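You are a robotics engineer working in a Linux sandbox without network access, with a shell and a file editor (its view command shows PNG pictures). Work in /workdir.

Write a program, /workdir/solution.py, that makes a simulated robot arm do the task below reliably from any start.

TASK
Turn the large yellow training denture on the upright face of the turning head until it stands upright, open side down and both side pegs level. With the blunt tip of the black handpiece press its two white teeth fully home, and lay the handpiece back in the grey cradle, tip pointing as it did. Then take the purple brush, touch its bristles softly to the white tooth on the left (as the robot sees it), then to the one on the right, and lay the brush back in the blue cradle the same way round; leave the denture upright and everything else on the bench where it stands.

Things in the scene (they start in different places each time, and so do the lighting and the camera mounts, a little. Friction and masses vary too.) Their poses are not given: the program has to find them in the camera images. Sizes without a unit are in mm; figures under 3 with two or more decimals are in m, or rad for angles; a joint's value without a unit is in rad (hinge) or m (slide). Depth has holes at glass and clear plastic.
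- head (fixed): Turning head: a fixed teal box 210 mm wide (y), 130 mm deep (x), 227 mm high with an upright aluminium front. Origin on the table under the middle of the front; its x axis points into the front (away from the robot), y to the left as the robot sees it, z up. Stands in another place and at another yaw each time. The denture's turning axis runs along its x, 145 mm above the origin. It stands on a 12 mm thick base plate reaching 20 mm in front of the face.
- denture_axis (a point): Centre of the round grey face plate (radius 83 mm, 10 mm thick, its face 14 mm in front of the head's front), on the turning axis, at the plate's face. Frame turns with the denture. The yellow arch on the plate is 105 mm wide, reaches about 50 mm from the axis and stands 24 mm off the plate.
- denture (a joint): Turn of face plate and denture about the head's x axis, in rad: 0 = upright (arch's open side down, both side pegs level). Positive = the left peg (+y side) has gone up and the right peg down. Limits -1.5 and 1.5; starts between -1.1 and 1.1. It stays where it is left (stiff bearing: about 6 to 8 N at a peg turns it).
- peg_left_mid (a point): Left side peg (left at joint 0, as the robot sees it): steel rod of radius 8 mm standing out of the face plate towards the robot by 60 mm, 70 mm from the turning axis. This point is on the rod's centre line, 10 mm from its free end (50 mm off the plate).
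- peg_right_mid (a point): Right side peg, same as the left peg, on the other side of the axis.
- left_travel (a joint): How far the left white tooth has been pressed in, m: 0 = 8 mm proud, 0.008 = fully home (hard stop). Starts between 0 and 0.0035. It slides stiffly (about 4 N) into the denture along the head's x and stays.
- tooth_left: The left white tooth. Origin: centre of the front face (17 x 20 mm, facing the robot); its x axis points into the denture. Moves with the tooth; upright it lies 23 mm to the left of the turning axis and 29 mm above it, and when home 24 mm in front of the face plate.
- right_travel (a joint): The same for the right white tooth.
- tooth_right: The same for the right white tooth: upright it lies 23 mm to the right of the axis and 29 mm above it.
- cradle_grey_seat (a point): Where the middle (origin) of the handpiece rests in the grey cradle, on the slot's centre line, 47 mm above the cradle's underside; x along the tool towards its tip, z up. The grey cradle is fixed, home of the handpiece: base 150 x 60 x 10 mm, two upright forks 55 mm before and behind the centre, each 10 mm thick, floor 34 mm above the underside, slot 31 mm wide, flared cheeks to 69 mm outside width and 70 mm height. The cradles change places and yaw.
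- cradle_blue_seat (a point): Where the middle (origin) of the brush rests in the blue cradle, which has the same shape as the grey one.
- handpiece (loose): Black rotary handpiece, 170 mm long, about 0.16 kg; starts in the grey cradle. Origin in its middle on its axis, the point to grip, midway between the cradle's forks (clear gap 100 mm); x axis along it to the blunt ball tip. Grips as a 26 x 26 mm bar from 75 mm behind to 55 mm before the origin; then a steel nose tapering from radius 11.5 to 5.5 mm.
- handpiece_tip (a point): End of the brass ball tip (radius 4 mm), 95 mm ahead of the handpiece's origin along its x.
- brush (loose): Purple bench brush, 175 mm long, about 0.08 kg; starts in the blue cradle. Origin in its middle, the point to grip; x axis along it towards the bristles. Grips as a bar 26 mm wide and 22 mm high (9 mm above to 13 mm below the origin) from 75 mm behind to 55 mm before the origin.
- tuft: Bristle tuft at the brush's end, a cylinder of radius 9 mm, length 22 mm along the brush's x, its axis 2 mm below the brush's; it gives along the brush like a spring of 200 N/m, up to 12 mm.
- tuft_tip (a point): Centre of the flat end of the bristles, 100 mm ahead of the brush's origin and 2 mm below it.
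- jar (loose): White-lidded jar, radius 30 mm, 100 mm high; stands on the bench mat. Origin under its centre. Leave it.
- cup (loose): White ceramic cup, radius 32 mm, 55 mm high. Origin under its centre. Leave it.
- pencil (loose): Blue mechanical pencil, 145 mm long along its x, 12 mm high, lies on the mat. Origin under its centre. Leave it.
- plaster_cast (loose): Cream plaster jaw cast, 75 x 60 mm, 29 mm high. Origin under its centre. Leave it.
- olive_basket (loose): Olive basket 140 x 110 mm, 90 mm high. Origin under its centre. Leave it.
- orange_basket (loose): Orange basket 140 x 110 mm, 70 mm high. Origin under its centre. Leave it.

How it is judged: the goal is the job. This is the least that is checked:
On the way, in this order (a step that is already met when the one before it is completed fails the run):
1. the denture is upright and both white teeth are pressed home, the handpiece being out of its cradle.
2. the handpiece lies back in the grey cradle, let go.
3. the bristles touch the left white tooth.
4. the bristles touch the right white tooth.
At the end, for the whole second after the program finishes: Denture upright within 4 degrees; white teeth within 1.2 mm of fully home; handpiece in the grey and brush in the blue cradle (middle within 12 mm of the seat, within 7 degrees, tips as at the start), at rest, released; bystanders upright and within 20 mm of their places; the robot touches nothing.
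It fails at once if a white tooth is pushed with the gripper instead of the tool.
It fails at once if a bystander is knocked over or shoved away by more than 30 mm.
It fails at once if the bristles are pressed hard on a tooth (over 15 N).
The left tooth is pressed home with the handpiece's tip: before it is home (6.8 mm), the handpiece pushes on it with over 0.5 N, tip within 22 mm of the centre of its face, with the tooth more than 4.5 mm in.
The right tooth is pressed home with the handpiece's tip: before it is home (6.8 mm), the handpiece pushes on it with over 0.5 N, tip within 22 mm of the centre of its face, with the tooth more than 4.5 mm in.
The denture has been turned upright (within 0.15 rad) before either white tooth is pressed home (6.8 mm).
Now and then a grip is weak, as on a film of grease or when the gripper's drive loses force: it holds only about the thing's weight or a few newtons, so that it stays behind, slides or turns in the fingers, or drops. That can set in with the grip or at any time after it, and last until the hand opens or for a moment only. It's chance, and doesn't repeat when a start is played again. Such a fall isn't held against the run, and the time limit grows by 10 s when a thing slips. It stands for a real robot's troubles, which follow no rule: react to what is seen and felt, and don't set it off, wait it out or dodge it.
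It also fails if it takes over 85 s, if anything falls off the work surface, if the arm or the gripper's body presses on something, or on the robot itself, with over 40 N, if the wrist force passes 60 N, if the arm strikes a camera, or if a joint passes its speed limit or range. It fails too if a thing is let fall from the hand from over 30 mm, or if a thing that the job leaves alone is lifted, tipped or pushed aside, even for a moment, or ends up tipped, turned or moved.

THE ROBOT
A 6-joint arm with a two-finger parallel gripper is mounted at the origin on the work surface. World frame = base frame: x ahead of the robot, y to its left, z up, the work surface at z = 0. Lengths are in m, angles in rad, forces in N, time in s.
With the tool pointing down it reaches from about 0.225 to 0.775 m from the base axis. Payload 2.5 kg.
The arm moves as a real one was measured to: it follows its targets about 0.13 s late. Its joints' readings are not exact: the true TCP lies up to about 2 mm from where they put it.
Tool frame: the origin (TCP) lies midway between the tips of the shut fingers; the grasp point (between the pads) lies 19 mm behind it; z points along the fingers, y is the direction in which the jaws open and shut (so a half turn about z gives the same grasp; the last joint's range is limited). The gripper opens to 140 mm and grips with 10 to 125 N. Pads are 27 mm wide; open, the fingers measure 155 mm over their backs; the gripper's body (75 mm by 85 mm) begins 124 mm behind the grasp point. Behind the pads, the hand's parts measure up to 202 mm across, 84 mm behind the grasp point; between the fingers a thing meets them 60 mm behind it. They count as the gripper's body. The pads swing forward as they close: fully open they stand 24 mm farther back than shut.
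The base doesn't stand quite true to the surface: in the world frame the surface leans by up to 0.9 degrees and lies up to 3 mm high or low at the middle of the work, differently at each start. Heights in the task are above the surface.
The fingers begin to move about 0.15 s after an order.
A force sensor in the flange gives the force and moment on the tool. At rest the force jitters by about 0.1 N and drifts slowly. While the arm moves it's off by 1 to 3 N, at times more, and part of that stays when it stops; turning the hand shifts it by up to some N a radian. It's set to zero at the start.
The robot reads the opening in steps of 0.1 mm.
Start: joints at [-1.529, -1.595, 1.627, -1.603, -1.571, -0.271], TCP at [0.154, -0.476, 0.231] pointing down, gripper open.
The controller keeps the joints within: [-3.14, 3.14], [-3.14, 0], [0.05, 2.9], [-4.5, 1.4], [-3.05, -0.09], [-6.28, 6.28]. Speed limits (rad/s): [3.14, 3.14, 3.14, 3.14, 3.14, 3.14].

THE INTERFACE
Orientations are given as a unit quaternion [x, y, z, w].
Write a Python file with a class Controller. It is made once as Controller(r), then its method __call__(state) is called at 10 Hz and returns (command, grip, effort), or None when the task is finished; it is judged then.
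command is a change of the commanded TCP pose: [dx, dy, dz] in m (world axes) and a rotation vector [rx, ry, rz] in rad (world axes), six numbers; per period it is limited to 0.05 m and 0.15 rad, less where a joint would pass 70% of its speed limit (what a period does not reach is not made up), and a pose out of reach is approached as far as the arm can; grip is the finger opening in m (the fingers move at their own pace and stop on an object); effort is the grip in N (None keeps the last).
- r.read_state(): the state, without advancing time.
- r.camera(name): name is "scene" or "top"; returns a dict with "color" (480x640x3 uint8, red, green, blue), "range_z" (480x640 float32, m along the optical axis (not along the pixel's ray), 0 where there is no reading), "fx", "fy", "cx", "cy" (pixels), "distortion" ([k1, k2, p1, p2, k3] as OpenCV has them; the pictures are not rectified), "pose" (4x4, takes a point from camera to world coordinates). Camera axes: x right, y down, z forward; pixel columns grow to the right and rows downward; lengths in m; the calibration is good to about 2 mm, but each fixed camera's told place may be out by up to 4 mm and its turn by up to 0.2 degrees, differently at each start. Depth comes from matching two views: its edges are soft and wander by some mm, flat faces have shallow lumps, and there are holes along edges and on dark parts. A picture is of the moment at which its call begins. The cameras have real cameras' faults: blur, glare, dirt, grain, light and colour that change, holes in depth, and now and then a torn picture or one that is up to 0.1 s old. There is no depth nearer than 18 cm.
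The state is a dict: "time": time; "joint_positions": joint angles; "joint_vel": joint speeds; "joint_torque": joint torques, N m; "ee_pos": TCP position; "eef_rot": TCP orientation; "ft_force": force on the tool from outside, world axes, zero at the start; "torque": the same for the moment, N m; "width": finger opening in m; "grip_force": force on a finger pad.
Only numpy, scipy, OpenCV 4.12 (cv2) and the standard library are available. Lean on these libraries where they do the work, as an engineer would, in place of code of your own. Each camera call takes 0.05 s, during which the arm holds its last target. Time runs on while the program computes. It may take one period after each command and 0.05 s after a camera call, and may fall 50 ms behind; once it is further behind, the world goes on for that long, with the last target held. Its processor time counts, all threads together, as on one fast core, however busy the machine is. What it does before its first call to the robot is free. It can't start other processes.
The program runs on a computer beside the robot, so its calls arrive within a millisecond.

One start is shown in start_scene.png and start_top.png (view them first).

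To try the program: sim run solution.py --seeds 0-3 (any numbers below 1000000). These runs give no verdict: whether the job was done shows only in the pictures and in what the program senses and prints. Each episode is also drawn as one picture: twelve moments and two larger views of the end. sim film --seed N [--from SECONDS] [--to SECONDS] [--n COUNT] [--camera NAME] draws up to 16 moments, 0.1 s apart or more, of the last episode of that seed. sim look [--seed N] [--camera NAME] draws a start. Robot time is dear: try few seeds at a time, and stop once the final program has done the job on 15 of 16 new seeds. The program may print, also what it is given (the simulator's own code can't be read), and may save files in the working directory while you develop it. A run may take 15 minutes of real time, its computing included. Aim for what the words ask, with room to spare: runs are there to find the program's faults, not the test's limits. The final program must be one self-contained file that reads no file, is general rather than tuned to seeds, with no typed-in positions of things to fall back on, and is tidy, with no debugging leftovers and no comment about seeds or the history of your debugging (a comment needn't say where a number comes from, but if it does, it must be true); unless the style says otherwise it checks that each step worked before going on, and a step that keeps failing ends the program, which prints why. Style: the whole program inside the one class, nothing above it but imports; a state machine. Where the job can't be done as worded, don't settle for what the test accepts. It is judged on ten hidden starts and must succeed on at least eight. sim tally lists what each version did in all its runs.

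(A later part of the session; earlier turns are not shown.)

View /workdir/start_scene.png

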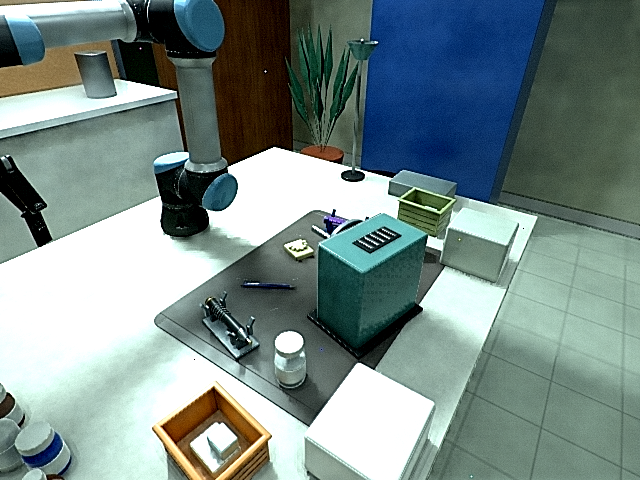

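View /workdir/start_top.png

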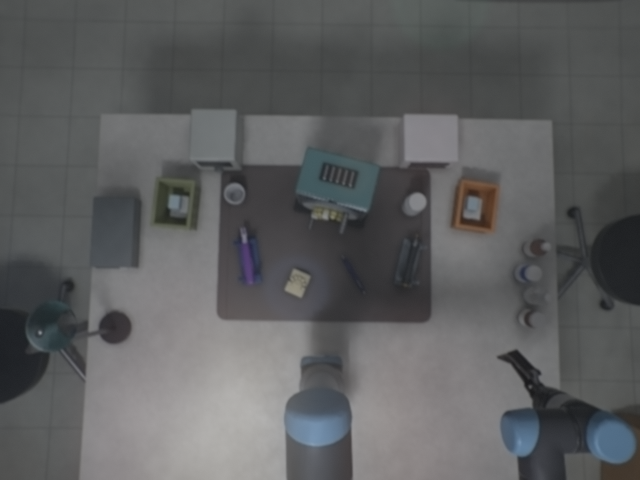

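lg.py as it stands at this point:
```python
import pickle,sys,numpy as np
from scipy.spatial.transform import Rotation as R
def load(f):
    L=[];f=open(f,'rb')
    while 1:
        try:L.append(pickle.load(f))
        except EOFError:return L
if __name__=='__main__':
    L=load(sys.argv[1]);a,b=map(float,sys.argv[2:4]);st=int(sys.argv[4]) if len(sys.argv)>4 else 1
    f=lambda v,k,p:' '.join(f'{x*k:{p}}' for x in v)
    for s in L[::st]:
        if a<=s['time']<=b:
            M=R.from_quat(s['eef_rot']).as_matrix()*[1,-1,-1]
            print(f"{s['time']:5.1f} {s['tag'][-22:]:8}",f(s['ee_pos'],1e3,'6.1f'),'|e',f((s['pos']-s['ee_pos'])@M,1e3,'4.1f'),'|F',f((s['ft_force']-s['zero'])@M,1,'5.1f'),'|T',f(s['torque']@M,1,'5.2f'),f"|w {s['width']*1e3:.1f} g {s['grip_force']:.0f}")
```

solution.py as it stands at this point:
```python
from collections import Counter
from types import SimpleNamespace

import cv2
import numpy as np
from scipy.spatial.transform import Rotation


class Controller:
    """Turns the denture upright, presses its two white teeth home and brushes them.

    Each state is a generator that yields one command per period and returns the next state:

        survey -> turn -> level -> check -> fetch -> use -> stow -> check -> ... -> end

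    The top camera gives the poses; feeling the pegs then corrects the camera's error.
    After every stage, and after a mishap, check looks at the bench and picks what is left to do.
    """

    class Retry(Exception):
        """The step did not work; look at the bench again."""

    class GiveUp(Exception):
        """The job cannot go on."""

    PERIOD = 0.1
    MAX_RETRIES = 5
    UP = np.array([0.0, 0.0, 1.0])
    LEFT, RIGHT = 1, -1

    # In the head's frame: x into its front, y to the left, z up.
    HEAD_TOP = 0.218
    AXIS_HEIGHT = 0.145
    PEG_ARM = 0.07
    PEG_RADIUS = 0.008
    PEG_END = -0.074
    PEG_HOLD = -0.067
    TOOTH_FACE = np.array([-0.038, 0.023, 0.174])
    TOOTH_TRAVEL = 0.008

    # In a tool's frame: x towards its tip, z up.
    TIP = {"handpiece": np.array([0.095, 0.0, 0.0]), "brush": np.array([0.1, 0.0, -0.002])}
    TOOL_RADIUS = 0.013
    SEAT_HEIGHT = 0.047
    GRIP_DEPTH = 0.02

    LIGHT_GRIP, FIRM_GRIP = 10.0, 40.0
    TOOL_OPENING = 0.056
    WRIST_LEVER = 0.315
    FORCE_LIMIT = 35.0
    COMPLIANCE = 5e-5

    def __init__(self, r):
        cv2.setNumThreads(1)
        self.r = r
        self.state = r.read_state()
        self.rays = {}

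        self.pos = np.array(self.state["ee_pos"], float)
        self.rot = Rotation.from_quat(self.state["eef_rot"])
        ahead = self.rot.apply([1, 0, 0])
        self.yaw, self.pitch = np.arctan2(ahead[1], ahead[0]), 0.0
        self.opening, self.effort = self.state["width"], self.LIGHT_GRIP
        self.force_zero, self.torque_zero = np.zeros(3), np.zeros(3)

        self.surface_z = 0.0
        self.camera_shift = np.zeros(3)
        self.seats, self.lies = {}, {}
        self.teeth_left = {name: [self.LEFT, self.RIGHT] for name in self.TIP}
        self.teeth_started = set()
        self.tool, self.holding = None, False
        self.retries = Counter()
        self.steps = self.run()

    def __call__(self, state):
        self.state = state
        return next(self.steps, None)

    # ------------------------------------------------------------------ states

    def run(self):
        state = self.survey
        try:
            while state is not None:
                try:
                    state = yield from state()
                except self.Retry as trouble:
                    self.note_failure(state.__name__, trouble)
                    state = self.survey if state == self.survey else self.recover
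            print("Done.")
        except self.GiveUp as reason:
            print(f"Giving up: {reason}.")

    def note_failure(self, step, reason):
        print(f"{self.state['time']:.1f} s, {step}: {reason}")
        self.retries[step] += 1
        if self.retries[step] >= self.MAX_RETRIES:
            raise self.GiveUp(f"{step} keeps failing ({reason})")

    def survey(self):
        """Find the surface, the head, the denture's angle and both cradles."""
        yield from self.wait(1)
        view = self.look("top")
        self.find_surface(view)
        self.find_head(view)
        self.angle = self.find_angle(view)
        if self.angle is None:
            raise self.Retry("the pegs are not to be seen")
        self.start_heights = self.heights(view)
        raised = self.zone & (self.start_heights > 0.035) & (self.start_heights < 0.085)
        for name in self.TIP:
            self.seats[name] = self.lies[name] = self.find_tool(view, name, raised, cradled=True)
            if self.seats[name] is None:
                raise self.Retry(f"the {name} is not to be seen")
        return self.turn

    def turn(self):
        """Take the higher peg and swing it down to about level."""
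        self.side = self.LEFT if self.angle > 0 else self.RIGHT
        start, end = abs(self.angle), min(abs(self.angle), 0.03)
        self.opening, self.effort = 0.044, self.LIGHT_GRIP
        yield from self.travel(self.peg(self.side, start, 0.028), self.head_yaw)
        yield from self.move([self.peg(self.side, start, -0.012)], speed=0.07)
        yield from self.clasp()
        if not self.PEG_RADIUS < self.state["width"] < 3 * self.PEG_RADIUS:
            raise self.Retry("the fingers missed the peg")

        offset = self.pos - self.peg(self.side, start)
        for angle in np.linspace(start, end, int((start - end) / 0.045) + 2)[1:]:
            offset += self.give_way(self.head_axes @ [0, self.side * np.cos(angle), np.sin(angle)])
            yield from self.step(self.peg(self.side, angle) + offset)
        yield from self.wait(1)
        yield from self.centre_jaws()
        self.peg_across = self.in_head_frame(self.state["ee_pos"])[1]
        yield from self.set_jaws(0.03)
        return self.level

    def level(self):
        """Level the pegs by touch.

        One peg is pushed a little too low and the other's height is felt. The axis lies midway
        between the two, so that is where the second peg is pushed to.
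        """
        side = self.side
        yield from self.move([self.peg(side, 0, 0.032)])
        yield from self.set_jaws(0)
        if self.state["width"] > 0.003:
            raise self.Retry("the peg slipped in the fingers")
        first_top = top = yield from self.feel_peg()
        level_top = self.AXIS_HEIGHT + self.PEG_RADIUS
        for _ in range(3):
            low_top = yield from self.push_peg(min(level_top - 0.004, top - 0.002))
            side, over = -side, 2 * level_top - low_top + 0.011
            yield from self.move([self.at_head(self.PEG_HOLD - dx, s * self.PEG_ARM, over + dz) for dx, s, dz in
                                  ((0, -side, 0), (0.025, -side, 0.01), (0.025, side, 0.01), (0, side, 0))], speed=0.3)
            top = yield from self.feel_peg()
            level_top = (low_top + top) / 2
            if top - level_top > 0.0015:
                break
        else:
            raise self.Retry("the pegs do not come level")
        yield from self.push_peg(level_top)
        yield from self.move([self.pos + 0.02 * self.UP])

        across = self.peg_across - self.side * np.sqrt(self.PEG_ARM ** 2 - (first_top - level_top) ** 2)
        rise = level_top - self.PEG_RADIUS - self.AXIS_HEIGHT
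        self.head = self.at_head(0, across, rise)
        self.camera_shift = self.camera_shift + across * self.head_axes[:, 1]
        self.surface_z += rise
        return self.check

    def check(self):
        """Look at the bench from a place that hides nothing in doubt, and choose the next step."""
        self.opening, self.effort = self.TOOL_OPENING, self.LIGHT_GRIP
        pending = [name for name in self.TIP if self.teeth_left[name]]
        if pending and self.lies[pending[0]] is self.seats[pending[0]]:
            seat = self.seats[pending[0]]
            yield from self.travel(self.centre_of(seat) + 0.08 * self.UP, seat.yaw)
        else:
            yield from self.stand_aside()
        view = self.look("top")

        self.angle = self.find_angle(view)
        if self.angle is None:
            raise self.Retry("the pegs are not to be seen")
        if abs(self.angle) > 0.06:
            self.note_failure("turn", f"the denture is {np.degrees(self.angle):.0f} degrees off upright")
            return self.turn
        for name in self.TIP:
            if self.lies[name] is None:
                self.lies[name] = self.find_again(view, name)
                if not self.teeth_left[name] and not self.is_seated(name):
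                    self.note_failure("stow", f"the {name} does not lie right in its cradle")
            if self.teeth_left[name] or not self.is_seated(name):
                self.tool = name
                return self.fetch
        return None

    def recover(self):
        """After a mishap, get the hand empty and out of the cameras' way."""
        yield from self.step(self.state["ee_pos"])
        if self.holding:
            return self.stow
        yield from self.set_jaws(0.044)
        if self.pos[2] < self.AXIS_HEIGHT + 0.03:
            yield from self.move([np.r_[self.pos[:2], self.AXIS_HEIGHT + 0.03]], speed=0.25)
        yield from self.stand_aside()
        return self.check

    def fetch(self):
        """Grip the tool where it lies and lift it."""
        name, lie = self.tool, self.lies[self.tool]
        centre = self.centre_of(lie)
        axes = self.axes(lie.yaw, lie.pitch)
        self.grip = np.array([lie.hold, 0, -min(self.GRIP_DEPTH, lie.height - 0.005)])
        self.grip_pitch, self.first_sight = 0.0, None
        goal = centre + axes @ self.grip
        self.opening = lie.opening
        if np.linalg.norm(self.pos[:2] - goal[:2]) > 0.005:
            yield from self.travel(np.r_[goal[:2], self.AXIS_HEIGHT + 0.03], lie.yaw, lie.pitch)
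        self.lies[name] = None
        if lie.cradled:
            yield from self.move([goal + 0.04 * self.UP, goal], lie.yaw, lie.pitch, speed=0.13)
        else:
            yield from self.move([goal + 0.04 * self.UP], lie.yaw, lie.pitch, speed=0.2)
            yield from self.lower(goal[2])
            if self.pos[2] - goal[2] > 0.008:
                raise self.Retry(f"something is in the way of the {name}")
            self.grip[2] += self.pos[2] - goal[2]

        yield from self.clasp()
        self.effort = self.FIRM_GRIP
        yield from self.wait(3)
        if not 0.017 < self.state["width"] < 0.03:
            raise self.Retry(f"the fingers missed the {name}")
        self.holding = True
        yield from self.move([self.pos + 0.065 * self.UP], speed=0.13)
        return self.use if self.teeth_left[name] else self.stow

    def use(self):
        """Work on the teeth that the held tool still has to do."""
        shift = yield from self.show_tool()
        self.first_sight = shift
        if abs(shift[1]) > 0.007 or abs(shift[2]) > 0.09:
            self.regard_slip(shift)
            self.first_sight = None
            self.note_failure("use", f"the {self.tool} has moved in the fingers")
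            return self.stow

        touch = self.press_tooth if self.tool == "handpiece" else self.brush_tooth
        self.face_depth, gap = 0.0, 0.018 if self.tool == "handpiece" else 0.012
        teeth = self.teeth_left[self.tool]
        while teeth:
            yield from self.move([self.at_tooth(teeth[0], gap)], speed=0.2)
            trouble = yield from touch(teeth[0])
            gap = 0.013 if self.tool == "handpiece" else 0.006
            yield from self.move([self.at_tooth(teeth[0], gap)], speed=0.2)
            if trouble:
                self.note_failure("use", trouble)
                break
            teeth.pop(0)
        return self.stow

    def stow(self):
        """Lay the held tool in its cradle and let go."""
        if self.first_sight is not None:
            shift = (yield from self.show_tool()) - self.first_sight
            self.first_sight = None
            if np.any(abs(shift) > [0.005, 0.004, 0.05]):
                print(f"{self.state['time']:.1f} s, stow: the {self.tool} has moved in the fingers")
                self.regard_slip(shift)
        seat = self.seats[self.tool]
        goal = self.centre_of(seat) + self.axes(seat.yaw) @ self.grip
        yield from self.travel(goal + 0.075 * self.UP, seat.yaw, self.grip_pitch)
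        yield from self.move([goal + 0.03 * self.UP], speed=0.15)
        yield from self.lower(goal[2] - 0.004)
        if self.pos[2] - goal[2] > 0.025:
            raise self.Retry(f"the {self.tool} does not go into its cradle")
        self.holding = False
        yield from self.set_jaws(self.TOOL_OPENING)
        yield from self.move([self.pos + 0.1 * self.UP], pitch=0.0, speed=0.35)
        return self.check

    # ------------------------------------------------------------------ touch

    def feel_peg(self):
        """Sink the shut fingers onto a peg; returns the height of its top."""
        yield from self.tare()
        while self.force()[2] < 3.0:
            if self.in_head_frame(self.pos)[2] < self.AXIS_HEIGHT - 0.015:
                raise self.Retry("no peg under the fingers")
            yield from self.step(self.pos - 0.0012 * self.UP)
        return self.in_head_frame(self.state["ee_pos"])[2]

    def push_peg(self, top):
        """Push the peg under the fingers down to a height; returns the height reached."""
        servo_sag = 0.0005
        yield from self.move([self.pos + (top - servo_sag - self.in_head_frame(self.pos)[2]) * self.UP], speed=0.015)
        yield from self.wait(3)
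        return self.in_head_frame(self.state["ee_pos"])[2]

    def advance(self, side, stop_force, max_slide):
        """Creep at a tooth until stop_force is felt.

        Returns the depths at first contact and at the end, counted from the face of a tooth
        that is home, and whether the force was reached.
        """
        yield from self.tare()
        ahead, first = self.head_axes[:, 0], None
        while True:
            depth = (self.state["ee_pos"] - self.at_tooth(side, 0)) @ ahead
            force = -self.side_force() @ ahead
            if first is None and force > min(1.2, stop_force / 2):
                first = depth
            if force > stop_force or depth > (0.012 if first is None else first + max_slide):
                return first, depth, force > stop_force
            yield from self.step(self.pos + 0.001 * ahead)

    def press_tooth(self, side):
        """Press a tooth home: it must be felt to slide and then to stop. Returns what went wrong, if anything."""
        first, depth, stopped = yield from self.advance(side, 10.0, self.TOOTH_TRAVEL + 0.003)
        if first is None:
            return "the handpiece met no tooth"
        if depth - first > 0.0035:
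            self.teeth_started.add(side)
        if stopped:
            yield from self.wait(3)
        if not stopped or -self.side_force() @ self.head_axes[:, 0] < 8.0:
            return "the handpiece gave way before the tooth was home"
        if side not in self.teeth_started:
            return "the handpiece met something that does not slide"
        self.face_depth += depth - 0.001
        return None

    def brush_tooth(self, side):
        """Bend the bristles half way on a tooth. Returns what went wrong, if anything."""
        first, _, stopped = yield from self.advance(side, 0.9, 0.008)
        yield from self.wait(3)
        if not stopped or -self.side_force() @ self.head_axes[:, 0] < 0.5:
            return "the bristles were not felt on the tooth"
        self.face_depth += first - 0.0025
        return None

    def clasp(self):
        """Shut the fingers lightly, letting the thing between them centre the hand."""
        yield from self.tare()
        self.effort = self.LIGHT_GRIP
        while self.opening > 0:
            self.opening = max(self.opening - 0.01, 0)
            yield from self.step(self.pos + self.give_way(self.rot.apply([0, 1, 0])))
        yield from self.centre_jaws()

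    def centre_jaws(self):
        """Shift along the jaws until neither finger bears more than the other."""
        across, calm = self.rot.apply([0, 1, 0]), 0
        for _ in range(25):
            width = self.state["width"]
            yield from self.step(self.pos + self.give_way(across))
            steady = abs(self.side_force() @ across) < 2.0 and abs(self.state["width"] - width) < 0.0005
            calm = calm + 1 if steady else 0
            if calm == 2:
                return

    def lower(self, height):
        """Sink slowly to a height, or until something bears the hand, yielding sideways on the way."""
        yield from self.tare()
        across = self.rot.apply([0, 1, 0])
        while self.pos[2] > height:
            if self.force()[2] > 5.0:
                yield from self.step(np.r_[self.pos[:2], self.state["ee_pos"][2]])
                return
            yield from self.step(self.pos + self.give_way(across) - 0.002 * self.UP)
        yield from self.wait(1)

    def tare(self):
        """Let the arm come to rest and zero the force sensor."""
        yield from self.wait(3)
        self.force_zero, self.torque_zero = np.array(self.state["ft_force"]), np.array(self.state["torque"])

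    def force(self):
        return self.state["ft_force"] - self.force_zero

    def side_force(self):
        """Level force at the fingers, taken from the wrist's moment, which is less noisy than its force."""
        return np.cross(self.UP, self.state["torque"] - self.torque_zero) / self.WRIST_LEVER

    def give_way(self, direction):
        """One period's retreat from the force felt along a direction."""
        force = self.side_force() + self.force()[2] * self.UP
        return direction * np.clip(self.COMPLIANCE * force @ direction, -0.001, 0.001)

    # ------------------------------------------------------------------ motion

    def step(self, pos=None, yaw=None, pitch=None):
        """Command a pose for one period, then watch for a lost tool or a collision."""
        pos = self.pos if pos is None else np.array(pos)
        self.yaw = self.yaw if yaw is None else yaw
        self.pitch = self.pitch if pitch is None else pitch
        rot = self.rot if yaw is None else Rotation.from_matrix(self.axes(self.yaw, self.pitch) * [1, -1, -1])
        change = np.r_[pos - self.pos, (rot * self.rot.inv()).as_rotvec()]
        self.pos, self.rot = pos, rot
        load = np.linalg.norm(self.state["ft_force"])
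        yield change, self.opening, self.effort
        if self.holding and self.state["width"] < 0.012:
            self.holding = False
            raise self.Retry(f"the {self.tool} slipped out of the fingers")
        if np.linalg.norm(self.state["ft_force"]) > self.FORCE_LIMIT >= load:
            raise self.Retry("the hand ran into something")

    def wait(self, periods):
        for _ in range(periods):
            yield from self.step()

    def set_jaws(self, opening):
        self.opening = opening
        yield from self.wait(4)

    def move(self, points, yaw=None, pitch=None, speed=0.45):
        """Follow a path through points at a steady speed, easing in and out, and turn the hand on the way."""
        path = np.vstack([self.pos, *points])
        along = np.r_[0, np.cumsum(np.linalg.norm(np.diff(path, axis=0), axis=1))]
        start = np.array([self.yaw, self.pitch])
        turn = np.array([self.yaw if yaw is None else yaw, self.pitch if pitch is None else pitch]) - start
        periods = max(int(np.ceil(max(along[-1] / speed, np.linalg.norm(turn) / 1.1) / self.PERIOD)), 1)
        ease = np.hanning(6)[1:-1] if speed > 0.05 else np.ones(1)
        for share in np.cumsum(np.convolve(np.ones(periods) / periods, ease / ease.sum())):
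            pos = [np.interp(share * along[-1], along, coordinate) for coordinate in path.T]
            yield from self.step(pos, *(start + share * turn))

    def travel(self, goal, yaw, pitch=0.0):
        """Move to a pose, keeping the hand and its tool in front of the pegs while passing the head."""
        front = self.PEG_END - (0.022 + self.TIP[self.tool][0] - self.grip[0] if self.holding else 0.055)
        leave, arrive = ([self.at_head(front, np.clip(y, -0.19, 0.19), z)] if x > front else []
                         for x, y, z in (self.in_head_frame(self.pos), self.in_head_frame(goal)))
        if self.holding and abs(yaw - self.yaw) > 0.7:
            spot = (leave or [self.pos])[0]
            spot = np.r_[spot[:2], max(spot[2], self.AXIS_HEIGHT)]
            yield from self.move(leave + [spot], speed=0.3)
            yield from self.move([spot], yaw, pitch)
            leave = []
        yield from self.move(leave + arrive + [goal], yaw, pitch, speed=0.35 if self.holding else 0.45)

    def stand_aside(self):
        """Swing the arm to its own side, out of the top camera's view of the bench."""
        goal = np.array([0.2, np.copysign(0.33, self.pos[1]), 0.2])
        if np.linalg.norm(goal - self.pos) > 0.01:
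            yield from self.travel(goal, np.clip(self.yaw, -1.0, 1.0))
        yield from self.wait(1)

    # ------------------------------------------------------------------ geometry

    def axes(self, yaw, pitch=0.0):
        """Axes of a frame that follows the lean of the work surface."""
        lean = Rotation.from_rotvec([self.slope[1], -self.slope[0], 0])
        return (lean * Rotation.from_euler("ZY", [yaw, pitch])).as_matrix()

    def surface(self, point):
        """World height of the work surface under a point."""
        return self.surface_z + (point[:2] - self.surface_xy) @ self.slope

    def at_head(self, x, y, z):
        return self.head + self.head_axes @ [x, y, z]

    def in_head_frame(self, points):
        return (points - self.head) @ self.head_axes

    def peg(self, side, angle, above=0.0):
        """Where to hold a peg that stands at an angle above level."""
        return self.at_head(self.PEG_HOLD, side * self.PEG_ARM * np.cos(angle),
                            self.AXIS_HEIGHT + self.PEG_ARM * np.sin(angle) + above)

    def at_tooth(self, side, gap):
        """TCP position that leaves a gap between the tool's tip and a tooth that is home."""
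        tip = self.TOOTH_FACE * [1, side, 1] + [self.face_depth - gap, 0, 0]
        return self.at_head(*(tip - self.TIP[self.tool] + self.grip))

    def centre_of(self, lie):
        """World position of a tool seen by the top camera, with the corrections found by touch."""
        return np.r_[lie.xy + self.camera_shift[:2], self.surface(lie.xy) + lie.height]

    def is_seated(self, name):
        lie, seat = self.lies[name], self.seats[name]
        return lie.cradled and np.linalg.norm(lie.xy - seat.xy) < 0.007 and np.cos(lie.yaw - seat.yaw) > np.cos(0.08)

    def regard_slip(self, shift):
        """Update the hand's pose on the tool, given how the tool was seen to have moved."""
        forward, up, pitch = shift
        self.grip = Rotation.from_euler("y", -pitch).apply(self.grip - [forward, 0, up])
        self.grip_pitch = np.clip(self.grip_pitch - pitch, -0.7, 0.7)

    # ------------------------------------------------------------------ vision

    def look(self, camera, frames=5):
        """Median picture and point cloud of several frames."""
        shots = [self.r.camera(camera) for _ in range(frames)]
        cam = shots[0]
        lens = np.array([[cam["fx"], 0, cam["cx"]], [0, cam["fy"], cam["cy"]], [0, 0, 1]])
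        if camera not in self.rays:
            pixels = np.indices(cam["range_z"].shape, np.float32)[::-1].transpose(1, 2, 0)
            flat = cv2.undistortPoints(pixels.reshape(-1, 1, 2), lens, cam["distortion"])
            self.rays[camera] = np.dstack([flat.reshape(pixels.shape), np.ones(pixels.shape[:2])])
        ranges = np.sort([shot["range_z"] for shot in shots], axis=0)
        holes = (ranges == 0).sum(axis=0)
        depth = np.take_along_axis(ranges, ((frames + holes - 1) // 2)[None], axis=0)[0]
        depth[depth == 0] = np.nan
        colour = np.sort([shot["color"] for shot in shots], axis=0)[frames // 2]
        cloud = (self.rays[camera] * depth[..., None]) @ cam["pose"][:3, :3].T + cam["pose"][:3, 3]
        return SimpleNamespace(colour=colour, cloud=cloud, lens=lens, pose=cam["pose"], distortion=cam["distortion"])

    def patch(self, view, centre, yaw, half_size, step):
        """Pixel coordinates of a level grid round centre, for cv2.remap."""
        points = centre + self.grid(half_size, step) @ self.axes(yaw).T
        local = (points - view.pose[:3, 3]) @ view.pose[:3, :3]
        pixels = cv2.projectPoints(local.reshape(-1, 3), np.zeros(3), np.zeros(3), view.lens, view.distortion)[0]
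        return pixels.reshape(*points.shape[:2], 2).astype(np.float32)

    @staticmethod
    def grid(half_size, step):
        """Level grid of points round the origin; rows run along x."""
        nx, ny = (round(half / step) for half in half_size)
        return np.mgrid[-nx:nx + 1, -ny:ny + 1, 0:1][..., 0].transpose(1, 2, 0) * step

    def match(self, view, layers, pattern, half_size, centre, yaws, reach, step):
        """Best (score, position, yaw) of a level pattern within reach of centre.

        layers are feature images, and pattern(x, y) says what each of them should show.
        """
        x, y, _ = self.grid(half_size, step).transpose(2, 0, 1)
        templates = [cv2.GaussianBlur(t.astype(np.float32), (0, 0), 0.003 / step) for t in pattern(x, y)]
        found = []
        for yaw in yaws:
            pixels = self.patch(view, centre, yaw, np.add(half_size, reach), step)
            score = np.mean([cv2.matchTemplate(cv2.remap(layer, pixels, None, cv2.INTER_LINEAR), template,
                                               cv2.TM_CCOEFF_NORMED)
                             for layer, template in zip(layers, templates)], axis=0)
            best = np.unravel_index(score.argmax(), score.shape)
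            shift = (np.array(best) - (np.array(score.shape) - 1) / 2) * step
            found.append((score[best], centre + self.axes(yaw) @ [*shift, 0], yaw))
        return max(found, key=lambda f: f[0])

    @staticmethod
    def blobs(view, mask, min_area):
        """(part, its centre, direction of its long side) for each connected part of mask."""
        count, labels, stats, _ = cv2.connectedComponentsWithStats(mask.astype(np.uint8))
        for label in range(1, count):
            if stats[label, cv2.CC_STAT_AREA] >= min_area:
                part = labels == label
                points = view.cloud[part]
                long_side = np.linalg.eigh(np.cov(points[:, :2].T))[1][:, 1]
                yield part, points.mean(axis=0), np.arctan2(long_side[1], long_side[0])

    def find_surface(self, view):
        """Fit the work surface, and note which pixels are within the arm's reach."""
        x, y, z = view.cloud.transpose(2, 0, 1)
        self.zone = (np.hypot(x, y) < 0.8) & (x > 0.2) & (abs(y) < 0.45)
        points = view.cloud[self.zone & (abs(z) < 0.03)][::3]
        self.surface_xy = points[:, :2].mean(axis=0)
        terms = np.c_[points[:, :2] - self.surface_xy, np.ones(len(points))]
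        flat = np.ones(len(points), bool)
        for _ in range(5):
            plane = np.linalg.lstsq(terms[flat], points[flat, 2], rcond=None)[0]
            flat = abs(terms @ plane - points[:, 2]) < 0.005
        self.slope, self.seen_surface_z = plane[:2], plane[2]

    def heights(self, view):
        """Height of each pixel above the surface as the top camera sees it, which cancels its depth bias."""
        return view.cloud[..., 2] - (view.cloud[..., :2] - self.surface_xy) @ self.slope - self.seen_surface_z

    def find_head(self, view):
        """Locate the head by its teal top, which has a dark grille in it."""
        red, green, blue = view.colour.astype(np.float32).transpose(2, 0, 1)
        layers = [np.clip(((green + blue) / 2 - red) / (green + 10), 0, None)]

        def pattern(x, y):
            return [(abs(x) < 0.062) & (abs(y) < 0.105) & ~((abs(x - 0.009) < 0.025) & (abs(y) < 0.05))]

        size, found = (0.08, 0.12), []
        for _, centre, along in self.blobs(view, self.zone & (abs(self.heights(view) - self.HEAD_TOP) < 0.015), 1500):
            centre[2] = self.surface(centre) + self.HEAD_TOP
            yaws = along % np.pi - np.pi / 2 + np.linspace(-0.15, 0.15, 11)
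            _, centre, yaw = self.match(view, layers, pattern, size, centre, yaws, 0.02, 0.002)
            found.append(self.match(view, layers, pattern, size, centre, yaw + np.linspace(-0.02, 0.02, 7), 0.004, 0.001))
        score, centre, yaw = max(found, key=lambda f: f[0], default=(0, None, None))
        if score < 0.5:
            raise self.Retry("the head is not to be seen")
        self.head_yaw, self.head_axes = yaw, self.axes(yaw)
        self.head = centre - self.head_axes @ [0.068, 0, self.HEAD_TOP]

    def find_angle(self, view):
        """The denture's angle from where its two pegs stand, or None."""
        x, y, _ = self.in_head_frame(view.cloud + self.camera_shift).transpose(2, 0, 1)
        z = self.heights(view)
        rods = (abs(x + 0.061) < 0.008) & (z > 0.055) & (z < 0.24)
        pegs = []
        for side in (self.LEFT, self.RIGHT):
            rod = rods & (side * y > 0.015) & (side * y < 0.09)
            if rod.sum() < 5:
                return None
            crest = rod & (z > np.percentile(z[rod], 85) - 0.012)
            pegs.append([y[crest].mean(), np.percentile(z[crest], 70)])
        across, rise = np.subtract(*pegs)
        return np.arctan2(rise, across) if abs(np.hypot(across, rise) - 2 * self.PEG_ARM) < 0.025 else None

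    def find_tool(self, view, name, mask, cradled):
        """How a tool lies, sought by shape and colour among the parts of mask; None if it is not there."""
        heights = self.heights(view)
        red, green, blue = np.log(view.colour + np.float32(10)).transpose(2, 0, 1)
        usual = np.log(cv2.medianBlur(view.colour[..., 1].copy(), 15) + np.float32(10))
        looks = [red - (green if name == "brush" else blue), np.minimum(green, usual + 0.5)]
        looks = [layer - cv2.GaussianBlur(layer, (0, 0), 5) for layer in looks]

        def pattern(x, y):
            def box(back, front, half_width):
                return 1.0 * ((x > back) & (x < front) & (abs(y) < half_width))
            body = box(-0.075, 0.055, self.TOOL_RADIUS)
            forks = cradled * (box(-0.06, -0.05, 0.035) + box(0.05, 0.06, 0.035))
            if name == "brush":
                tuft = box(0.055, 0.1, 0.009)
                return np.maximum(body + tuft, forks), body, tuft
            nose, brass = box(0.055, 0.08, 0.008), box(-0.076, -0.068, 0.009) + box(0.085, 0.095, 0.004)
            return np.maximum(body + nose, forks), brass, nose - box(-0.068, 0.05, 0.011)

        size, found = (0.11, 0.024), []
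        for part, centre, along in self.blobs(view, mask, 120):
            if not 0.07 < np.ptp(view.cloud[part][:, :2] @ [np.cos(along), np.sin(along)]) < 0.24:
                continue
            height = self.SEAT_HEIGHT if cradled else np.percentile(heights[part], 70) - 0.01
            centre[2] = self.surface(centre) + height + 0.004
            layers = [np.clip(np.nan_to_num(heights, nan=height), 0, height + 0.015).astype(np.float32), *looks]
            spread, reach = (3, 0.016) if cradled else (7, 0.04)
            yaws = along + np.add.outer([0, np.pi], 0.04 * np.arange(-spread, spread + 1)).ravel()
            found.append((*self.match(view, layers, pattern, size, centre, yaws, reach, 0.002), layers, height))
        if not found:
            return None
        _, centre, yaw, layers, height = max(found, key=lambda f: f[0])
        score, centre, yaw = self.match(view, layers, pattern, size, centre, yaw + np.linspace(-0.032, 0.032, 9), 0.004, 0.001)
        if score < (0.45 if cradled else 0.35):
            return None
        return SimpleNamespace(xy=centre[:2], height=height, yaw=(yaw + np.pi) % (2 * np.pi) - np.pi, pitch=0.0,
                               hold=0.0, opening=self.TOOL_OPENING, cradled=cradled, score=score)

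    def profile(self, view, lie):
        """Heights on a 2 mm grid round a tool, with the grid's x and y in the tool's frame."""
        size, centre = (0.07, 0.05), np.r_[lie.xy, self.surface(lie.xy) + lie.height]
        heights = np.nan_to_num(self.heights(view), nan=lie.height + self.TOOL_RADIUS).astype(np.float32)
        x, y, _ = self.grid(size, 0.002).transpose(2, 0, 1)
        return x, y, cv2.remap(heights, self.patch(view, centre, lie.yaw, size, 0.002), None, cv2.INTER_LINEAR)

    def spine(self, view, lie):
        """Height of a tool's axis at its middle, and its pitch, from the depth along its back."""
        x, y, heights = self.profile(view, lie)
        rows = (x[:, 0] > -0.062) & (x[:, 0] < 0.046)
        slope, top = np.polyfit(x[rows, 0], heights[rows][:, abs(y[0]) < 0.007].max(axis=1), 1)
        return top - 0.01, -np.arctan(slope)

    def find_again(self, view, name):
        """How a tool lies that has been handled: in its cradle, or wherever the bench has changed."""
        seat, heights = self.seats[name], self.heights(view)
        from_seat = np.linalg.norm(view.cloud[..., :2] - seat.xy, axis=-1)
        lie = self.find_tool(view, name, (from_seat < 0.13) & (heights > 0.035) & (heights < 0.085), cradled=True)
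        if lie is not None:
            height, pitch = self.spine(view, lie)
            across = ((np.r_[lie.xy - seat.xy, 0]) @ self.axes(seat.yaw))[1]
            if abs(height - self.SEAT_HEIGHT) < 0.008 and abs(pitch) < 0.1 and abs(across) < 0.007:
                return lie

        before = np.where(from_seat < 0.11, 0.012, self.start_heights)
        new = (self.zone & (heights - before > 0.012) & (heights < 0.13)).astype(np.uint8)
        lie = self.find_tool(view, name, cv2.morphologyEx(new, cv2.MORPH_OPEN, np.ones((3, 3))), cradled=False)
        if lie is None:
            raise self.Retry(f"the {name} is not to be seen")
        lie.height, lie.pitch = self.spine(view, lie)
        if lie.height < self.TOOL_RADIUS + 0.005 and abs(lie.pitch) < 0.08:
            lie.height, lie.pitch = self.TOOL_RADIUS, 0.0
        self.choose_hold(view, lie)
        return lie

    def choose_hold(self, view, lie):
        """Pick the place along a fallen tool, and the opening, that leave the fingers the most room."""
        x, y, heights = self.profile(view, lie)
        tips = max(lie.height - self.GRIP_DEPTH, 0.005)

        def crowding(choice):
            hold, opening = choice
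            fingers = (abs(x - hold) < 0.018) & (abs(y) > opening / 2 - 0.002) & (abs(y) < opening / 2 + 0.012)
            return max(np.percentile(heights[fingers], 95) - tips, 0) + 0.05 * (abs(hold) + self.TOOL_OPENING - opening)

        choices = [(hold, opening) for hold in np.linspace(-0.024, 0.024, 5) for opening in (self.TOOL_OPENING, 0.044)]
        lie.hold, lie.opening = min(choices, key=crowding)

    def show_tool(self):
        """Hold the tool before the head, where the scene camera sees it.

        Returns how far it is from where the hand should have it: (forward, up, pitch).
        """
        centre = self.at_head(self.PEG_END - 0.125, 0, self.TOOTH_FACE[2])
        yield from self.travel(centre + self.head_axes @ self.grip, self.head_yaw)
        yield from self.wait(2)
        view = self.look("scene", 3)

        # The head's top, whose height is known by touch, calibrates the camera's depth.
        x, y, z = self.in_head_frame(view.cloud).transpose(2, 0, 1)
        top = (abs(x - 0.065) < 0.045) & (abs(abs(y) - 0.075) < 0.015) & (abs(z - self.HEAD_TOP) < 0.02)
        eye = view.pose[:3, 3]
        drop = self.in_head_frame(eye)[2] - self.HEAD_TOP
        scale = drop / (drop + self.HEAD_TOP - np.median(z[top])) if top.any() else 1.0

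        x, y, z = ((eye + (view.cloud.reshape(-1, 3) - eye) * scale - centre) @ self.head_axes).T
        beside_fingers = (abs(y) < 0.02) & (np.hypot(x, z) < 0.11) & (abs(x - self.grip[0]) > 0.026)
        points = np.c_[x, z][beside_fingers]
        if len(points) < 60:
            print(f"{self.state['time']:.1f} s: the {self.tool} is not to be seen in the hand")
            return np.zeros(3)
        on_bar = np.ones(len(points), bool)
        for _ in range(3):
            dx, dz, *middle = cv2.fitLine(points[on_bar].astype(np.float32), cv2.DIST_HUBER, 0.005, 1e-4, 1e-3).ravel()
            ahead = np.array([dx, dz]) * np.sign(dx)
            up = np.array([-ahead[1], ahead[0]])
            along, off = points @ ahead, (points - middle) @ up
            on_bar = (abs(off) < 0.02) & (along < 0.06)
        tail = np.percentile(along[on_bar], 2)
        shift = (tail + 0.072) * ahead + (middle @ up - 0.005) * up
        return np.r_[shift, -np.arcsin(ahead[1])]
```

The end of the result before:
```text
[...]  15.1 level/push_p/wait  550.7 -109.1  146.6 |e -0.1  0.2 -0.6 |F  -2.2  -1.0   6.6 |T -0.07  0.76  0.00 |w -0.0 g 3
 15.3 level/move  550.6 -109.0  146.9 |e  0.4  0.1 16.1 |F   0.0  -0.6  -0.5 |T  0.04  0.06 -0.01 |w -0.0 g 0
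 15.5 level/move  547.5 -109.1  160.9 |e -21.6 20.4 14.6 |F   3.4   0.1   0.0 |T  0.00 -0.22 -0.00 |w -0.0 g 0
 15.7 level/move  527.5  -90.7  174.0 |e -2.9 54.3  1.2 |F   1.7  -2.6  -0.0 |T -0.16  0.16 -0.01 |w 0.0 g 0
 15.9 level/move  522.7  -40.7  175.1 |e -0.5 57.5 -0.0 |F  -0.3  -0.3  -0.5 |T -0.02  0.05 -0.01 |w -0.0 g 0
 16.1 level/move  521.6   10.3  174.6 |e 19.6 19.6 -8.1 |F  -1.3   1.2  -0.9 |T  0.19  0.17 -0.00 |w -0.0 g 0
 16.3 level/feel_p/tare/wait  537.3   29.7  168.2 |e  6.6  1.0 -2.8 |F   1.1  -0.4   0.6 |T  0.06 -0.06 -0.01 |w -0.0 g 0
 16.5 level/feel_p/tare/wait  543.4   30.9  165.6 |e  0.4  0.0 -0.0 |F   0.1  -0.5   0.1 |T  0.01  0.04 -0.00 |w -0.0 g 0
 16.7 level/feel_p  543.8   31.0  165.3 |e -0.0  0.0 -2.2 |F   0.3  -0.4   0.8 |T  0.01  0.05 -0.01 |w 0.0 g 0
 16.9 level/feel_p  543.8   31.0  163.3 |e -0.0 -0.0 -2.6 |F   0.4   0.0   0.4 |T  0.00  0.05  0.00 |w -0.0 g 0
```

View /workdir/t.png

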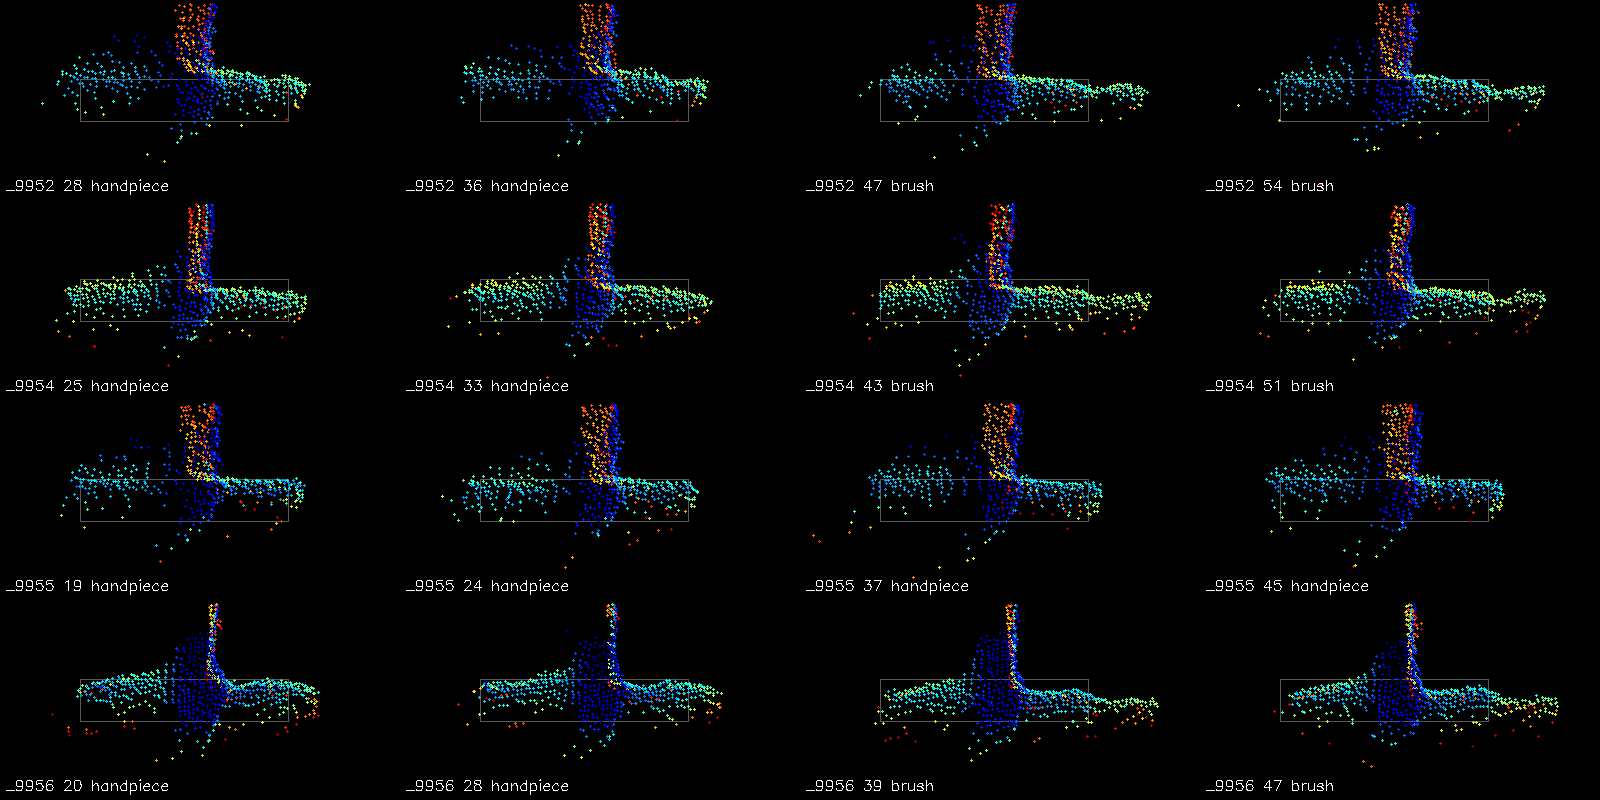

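```bash
cd /workdir; python3 - <<'E'
s=open('solution.py').read()
def rep(a,b):
    global s
    assert s.count(a)==1,(s.count(a),a)
    s=s.replace(a,b)
rep('''        yield from self.wait(2)
        view = self.look("scene", 3)

''','''        yield from self.wait(2)
        return self.find_in_hand(self.look("scene", 3), centre)

    def find_in_hand(self, view, centre):
        """Fit a line to the held tool, whose middle is expected at centre: (forward, up, pitch)."""
''')
rep('''        tail = np.percentile(along[on_bar], 2)
        shift = (tail + 0.072) * ahead + (middle @ up - 0.005) * up
        return np.r_[shift, -np.arcsin(ahead[1])]''','''        # The camera sees the bar's upper side, and the fingers blur into its rear half, raising it a little.
        tail = np.percentile(along[on_bar], 10)
        shift = (tail + 0.069) * ahead + (middle @ up - 0.005) * up
        return np.r_[shift, -np.arcsin(ahead[1]) - 0.03]''')
rep("level_top - 0.004,","level_top - 0.0065,")
rep("abs(self.angle) > 0.06","abs(self.angle) > 0.09")
rep('''        if self.holding:
            return self.stow
        yield from self.set_jaws(0.044)
        if self.pos[2] < self.AXIS_HEIGHT + 0.03:
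            yield from self.move([np.r_[self.pos[:2], self.AXIS_HEIGHT + 0.03]], speed=0.25)
        yield from self.stand_aside()
''','''        if not self.holding:
            yield from self.set_jaws(max(self.state["width"], 0.044))
        clear = 0.095 if self.holding else self.TRAVEL_HEIGHT
        if self.pos[2] < clear:
            yield from self.move([np.r_[self.pos[:2], clear]], speed=0.25)
        if self.holding:
            return self.stow
        yield from self.stand_aside()
''')
rep("np.r_[goal[:2], self.AXIS_HEIGHT + 0.03]","np.r_[goal[:2], self.TRAVEL_HEIGHT]")
rep('''    LIGHT_GRIP, FIRM_GRIP = 10.0, 40.0
''','''    TRAVEL_HEIGHT = 0.175
    LIGHT_GRIP, SEATING_GRIP, FIRM_GRIP = 10.0, 15.0, 40.0
''')
rep('''            yield from self.move([goal + 0.04 * self.UP], lie.yaw, lie.pitch, speed=0.2)
            yield from self.lower(goal[2])
''','''            yield from self.move([goal + 0.025 * self.UP], lie.yaw, lie.pitch, speed=0.2)
            yield from self.lower(goal[2], 0.012)
''')
rep('''        yield from self.clasp()
        self.effort = self.FIRM_GRIP
        yield from self.wait(3)
        if not 0.017 < self.state["width"] < 0.03:
            raise self.Retry(f"the fingers missed the {name}")
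        self.holding = True
''','''        while True:
            yield from self.clasp()
            self.effort = self.FIRM_GRIP
            yield from self.wait(3)
            if not 0.017 < self.state["width"] < 0.03:
                raise self.Retry(f"the fingers missed the {name}")
            if self.state["grip_force"] > 0.7 * self.FIRM_GRIP:
                break
            self.note_failure("fetch", f"the grip on the {name} is weak")
            yield from self.set_jaws(lie.opening)
        if lie is self.seats[name]:
            # If the slot's wall pushed the hand over, the slot's middle lies a little farther on.
            pushed = (self.pos - goal) @ axes[:, 1]
            self.seat_shift[name] = (pushed + np.clip(2 * pushed, -0.0015, 0.0015)) * axes[:, 1]
        self.holding = True
''')
rep("self.seats, self.lies = {}, {}","self.seats, self.lies = {}, {}\n        self.seat_shift = {name: np.zeros(3) for name in self.TIP}")
rep('''        goal = self.centre_of(seat) + self.axes(seat.yaw) @ self.grip
''','''        goal = self.centre_of(seat) + self.seat_shift[self.tool] + self.axes(seat.yaw) @ self.grip
''')
rep('''        yield from self.move([goal + 0.03 * self.UP], speed=0.15)
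        yield from self.lower(goal[2] - 0.004)
        if self.pos[2] - goal[2] > 0.025:
''','''        yield from self.move([goal + 0.03 * self.UP], speed=0.15)
        self.effort = self.SEATING_GRIP
        yield from self.lower(goal[2] + 0.001, 0.018)
        if self.pos[2] - goal[2] > 0.025:
            self.effort = self.FIRM_GRIP
''')
i=s.index("    def lower(");j=s.index("    def tare(")
s=s[:i]+'''    def lower(self, height, speed):
        """Sink to a height, or until something keeps bearing the hand, yielding sideways on the way."""
        yield from self.tare()
        across, borne = self.rot.apply([0, 1, 0]), 0
        while self.pos[2] > height + 1e-4 and borne < 8:
            pos = self.pos + 2 * self.give_way(across)
            if self.force()[2] > 5.0:
                borne += 1
                pos[2] = max(pos[2], self.state["ee_pos"][2] - 0.0004)
            else:
                pos[2] = max(pos[2] - speed * self.PERIOD / (2 if borne else 1), height)
            yield from self.step(pos)
        yield from self.wait(1)

'''+s[j:]
rep("self.TOOTH_TRAVEL + 0.003)","2 * self.TOOTH_TRAVEL)")
open('solution.py','w').write(s)
w=open('wrap.txt').read()
w=w.replace("def lower(s,h):\n        yield from super().lower(h); print('  lower',_r(s.pos[2]-h))","def lower(s,h,v):\n        p=s.pos.copy(); yield from super().lower(h,v); print('  lower',_r(s.pos[2]-h),_r((s.pos-p)[:2]),'seat_shift',_r(s.seat_shift[s.tool][1]),'g',round(s.state['grip_force']))")
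w=w.replace("abs(st['grip_force']-s.effort)>15","s.effort>30 and st['grip_force']<32")
open('wrap.txt','w').write(w)
E
cat > ih.py <<'E'
from lg import *
from solution import *
for f in sys.argv[1:]:
 for s in load(f):
  for c,col,cl,K,pose,dist,a in s['snaps']:
    if c!='scene':continue
    C=Controller.__new__(Controller);C.__dict__.update(a);C.state=s
    print(f[-9:],round(s['time']),a['tool'],(C.find_in_hand(SimpleNamespace(cloud=cl,pose=pose),C.at_head(-.199,0,.174))*1e3).round(1))
E
python3 ih.py logs/*995?.pkl
```

```text
_9952.pkl 28 handpiece [-14.8   0.7  13.4]
_9952.pkl 36 handpiece [-13.9   1.1   9.8]
_9952.pkl 47 brush [-3.5 -2.1  1.3]
_9952.pkl 54 brush [-6.4 -2.1  5.4]
_9954.pkl 25 handpiece [-3.7 -0.   1.1]
_9954.pkl 33 handpiece [-1.9  1.1 -8. ]
_9954.pkl 43 brush [ 4.9  0.5 -3.4]
_9954.pkl 51 brush [4.6 0.1 4.9]
_9955.pkl 19 handpiece [-6.9  1.2 10. ]
_9955.pkl 24 handpiece [-11.7  -1.1 -13.4]
_9955.pkl 37 handpiece [-6.2  0.6 27. ]
_9955.pkl 45 handpiece [-6.9  1.6 24.9]
_9956.pkl 20 handpiece [  5.2   2.8 -27. ]
_9956.pkl 28 handpiece [  1.6   1.3 -10.8]
_9956.pkl 39 brush [  5.9  -3.3 -10.6]
_9956.pkl 47 brush [  9.4  -2.1 -21.2]
```

```bash
cd /workdir; python3 - <<'E'
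s=open('solution.py').read()
def rep(a,b):
    global s
    assert s.count(a)==1,(s.count(a),a)
    s=s.replace(a,b)
rep('''        shift = yield from self.show_tool()
        self.first_sight = shift
        if abs(shift[1]) > 0.007 or abs(shift[2]) > 0.09:
            self.regard_slip(shift)
            self.first_sight = None
            self.note_failure("use", f"the {self.tool} has moved in the fingers")
            return self.stow
''','''        sight = yield from self.show_tool()
        if self.allow_for_slip(sight, noise=[0.025, 0.007, 0.07]):
            self.note_failure("use", f"the {self.tool} has moved in the fingers")
            return self.stow
        self.first_sight = sight
''')
rep('''            if np.any(abs(shift) > [0.005, 0.004, 0.05]):
                print(f"{self.state['time']:.1f} s, stow: the {self.tool} has moved in the fingers")
                self.regard_slip(shift)
''','''            if self.allow_for_slip(shift, noise=[0.006, 0.003, 0.05]):
                self.say(f"stow: the {self.tool} has moved in the fingers")
''')
rep('''    def regard_slip(self, shift):
        """Update the hand's pose on the tool, given how the tool was seen to have moved."""
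        forward, up, pitch = shift
''','''    def allow_for_slip(self, shift, noise):
        """Update the hand's pose on the tool by the parts of a seen shift that exceed noise; True if any do."""
        slipped = abs(shift) > noise
        forward, up, pitch = shift * slipped
''')
rep('''-0.7, 0.7)
''','''-0.7, 0.7)
        return slipped.any()
''')
rep('''    def note_failure(self, step, reason):
        print(f"{self.state['time']:.1f} s, {step}: {reason}")
''','''    def say(self, text):
        print(f"{self.state['time']:.1f} s, {text}")

    def note_failure(self, step, reason):
        self.say(f"{step}: {reason}")
''')
rep('''print(f"{self.state['time']:.1f} s: the {self.tool} is not to be seen in the hand")''','''self.say(f"the {self.tool} is not to be seen in the hand")''')
open('solution.py','w').write(s)
E
cat solution.py wrap.txt > dev.py; sim run dev.py --seeds 0-3 | grep -v drawn
```

```text
seed 0: ran (54.49 s, 0.99 s of it while the program computed)
  peaks (forces smoothed over 0.04 s; joint_speed as a share of its limit): {'wrist_N': 21.47, 'joint_speed': 0.41}
  printed:
    LOG /workdir/logs/1799227225_17954.pkl
      angle -0.61 shift [0.0, 0.0] z 0.0
      angle -0.025 shift [-0.2, -1.0] z 2.1
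      show handpiece [-14.7, 1.7, -2.7]
      adv handpiece 1 [-2.4, 3.8] True
      adv handpiece -1 [-6.7, 1.3] True
      show handpiece [-15.3, 0.7, 20.6]
      lower 0.0 [-0.0, 0.1] seat_shift -0.1 g 42
      angle -0.009 shift [-0.2, -1.0] z 2.1
      again handpiece [-0.4, 0.3] [-2.4, 47.0, 0.0, 0.0, 56.0] True 0.71 spine [49.5, 12.0]
      show brush [-7.0, -1.8, -2.4]
      adv brush 1 [1.7, 3.7] True
      adv brush -1 [1.7, 3.7] True
      show brush [-7.6, -2.3, 7.3]
      lower 0.0 [-0.0, -0.1] seat_shift 0.1 g 39
      angle -0.005 shift [-0.2, -1.0] z 2.1
      again brush [1.0, 1.5] [10.3, 47.0, 0.0, 0.0, 56.0] True 0.85 spine [47.3, 23.9]
    Done.
seed 1: ran (56.26 s, 1.06 s of it while the program computed)
  peaks (forces smoothed over 0.04 s; joint_speed as a share of its limit): {'wrist_N': 21.32, 'joint_speed': 0.37}
  printed:
    LOG /workdir/logs/1799227225_17953.pkl
      angle 0.052 shift [0.0, 0.0] z 0.0
      angle 0.018 shift [1.4, -6.1] z 0.4
    17.6 s, fetch: the grip on the handpiece is weak
      show handpiece [0.7, 2.7, -20.6]
      adv handpiece 1 [-1.5, 4.5] True
      adv handpiece -1 [-7.4, 0.6] True
      show handpiece [2.5, 1.9, -15.1]
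      lower 0.0 [0.0, 0.0] seat_shift -0.2 g 41
      angle 0.041 shift [1.4, -6.1] z 0.4
      again handpiece [0.0, 2.7] [6.1, 47.0, 0.0, 0.0, 56.0] True 0.71 spine [49.0, 27.1]
      show brush [6.7, -2.4, -20.8]
      adv brush 1 [1.7, 3.7] True
      adv brush -1 [2.7, 4.7] True
      show brush [7.2, -3.1, -29.0]
      lower 0.0 [-0.0, 0.0] seat_shift 0.0 g 39
      angle 0.028 shift [1.4, -6.1] z 0.4
      again brush [-0.0, 0.9] [2.6, 47.0, 0.0, 0.0, 56.0] True 0.82 spine [46.6, 53.2]
    Done.
seed 2: ran (54.23 s, 1.02 s of it while the program computed)
  peaks (forces smoothed over 0.04 s; joint_speed as a share of its limit): {'wrist_N': 22.9, 'joint_speed': 0.37}
  printed:
    LOG /workdir/logs/1799227225_17956.pkl
      angle 0.034 shift [0.0, 0.0] z 0.0
      angle 0.016 shift [-0.3, -1.5] z -1.5
      show handpiece [-7.8, 1.1, -5.4]
      adv handpiece 1 [-2.5, 5.3] True
      adv handpiece -1 [-7.2, 1.2] True
      show handpiece [-5.9, 1.9, 2.5]
      lower 0.0 [0.0, 0.0] seat_shift -0.0 g 40
      angle 0.005 shift [-0.3, -1.5] z -1.5
      again handpiece [0.5, 0.3] [-7.2, 47.0, 0.0, 0.0, 56.0] True 0.59 spine [50.3, -16.4]
      show brush [-0.8, -0.8, 1.8]
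      adv brush 1 [1.7, 4.7] True
      adv brush -1 [2.7, 5.7] True
      show brush [0.1, -0.6, 16.7]
      lower 0.0 [-0.0, -0.0] seat_shift -0.1 g 39
      angle -0.01 shift [-0.3, -1.5] z -1.5
      again brush [0.4, -0.9] [7.6, 47.0, 0.0, 0.0, 56.0] True 0.74 spine [44.5, 11.1]
    Done.
seed 3: ran (56.46 s, 0.96 s of it while the program computed)
  peaks (forces smoothed over 0.04 s; joint_speed as a share of its limit): {'wrist_N': 19.07, 'joint_speed': 0.36}
  printed:
    LOG /workdir/logs/1799227225_17957.pkl
      angle 0.821 shift [0.0, 0.0] z 0.0
      angle -0.02 shift [-0.2, 3.8] z -4.4
      show handpiece [-1.3, -0.0, 1.3]
      adv handpiece 1 [-2.5, 5.7] True
      adv handpiece -1 [-4.6, 0.6] True
      show handpiece [-2.4, 0.1, 7.1]
      lower 0.0 [-0.0, -0.2] seat_shift -0.7 g 40
      angle -0.033 shift [-0.2, 3.8] z -4.4
      again handpiece [-0.9, 0.1] [-7.5, 47.0, 0.0, 0.0, 56.0] True 0.58 spine [48.2, 11.4]
      show brush [5.3, -0.5, 6.7]
      adv brush 1 [2.7, 5.7] True
      adv brush -1 [2.7, 4.7] True
      show brush [3.9, 0.4, 0.5]
      lower 0.0 [-0.0, 0.0] seat_shift 0.0 g 39
      angle -0.046 shift [-0.2, 3.8] z -4.4
      again brush [0.3, 0.9] [-0.8, 47.0, 0.0, 0.0, 56.0] True 0.76 spine [46.1, -54.6]
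    Done.
4 run
```

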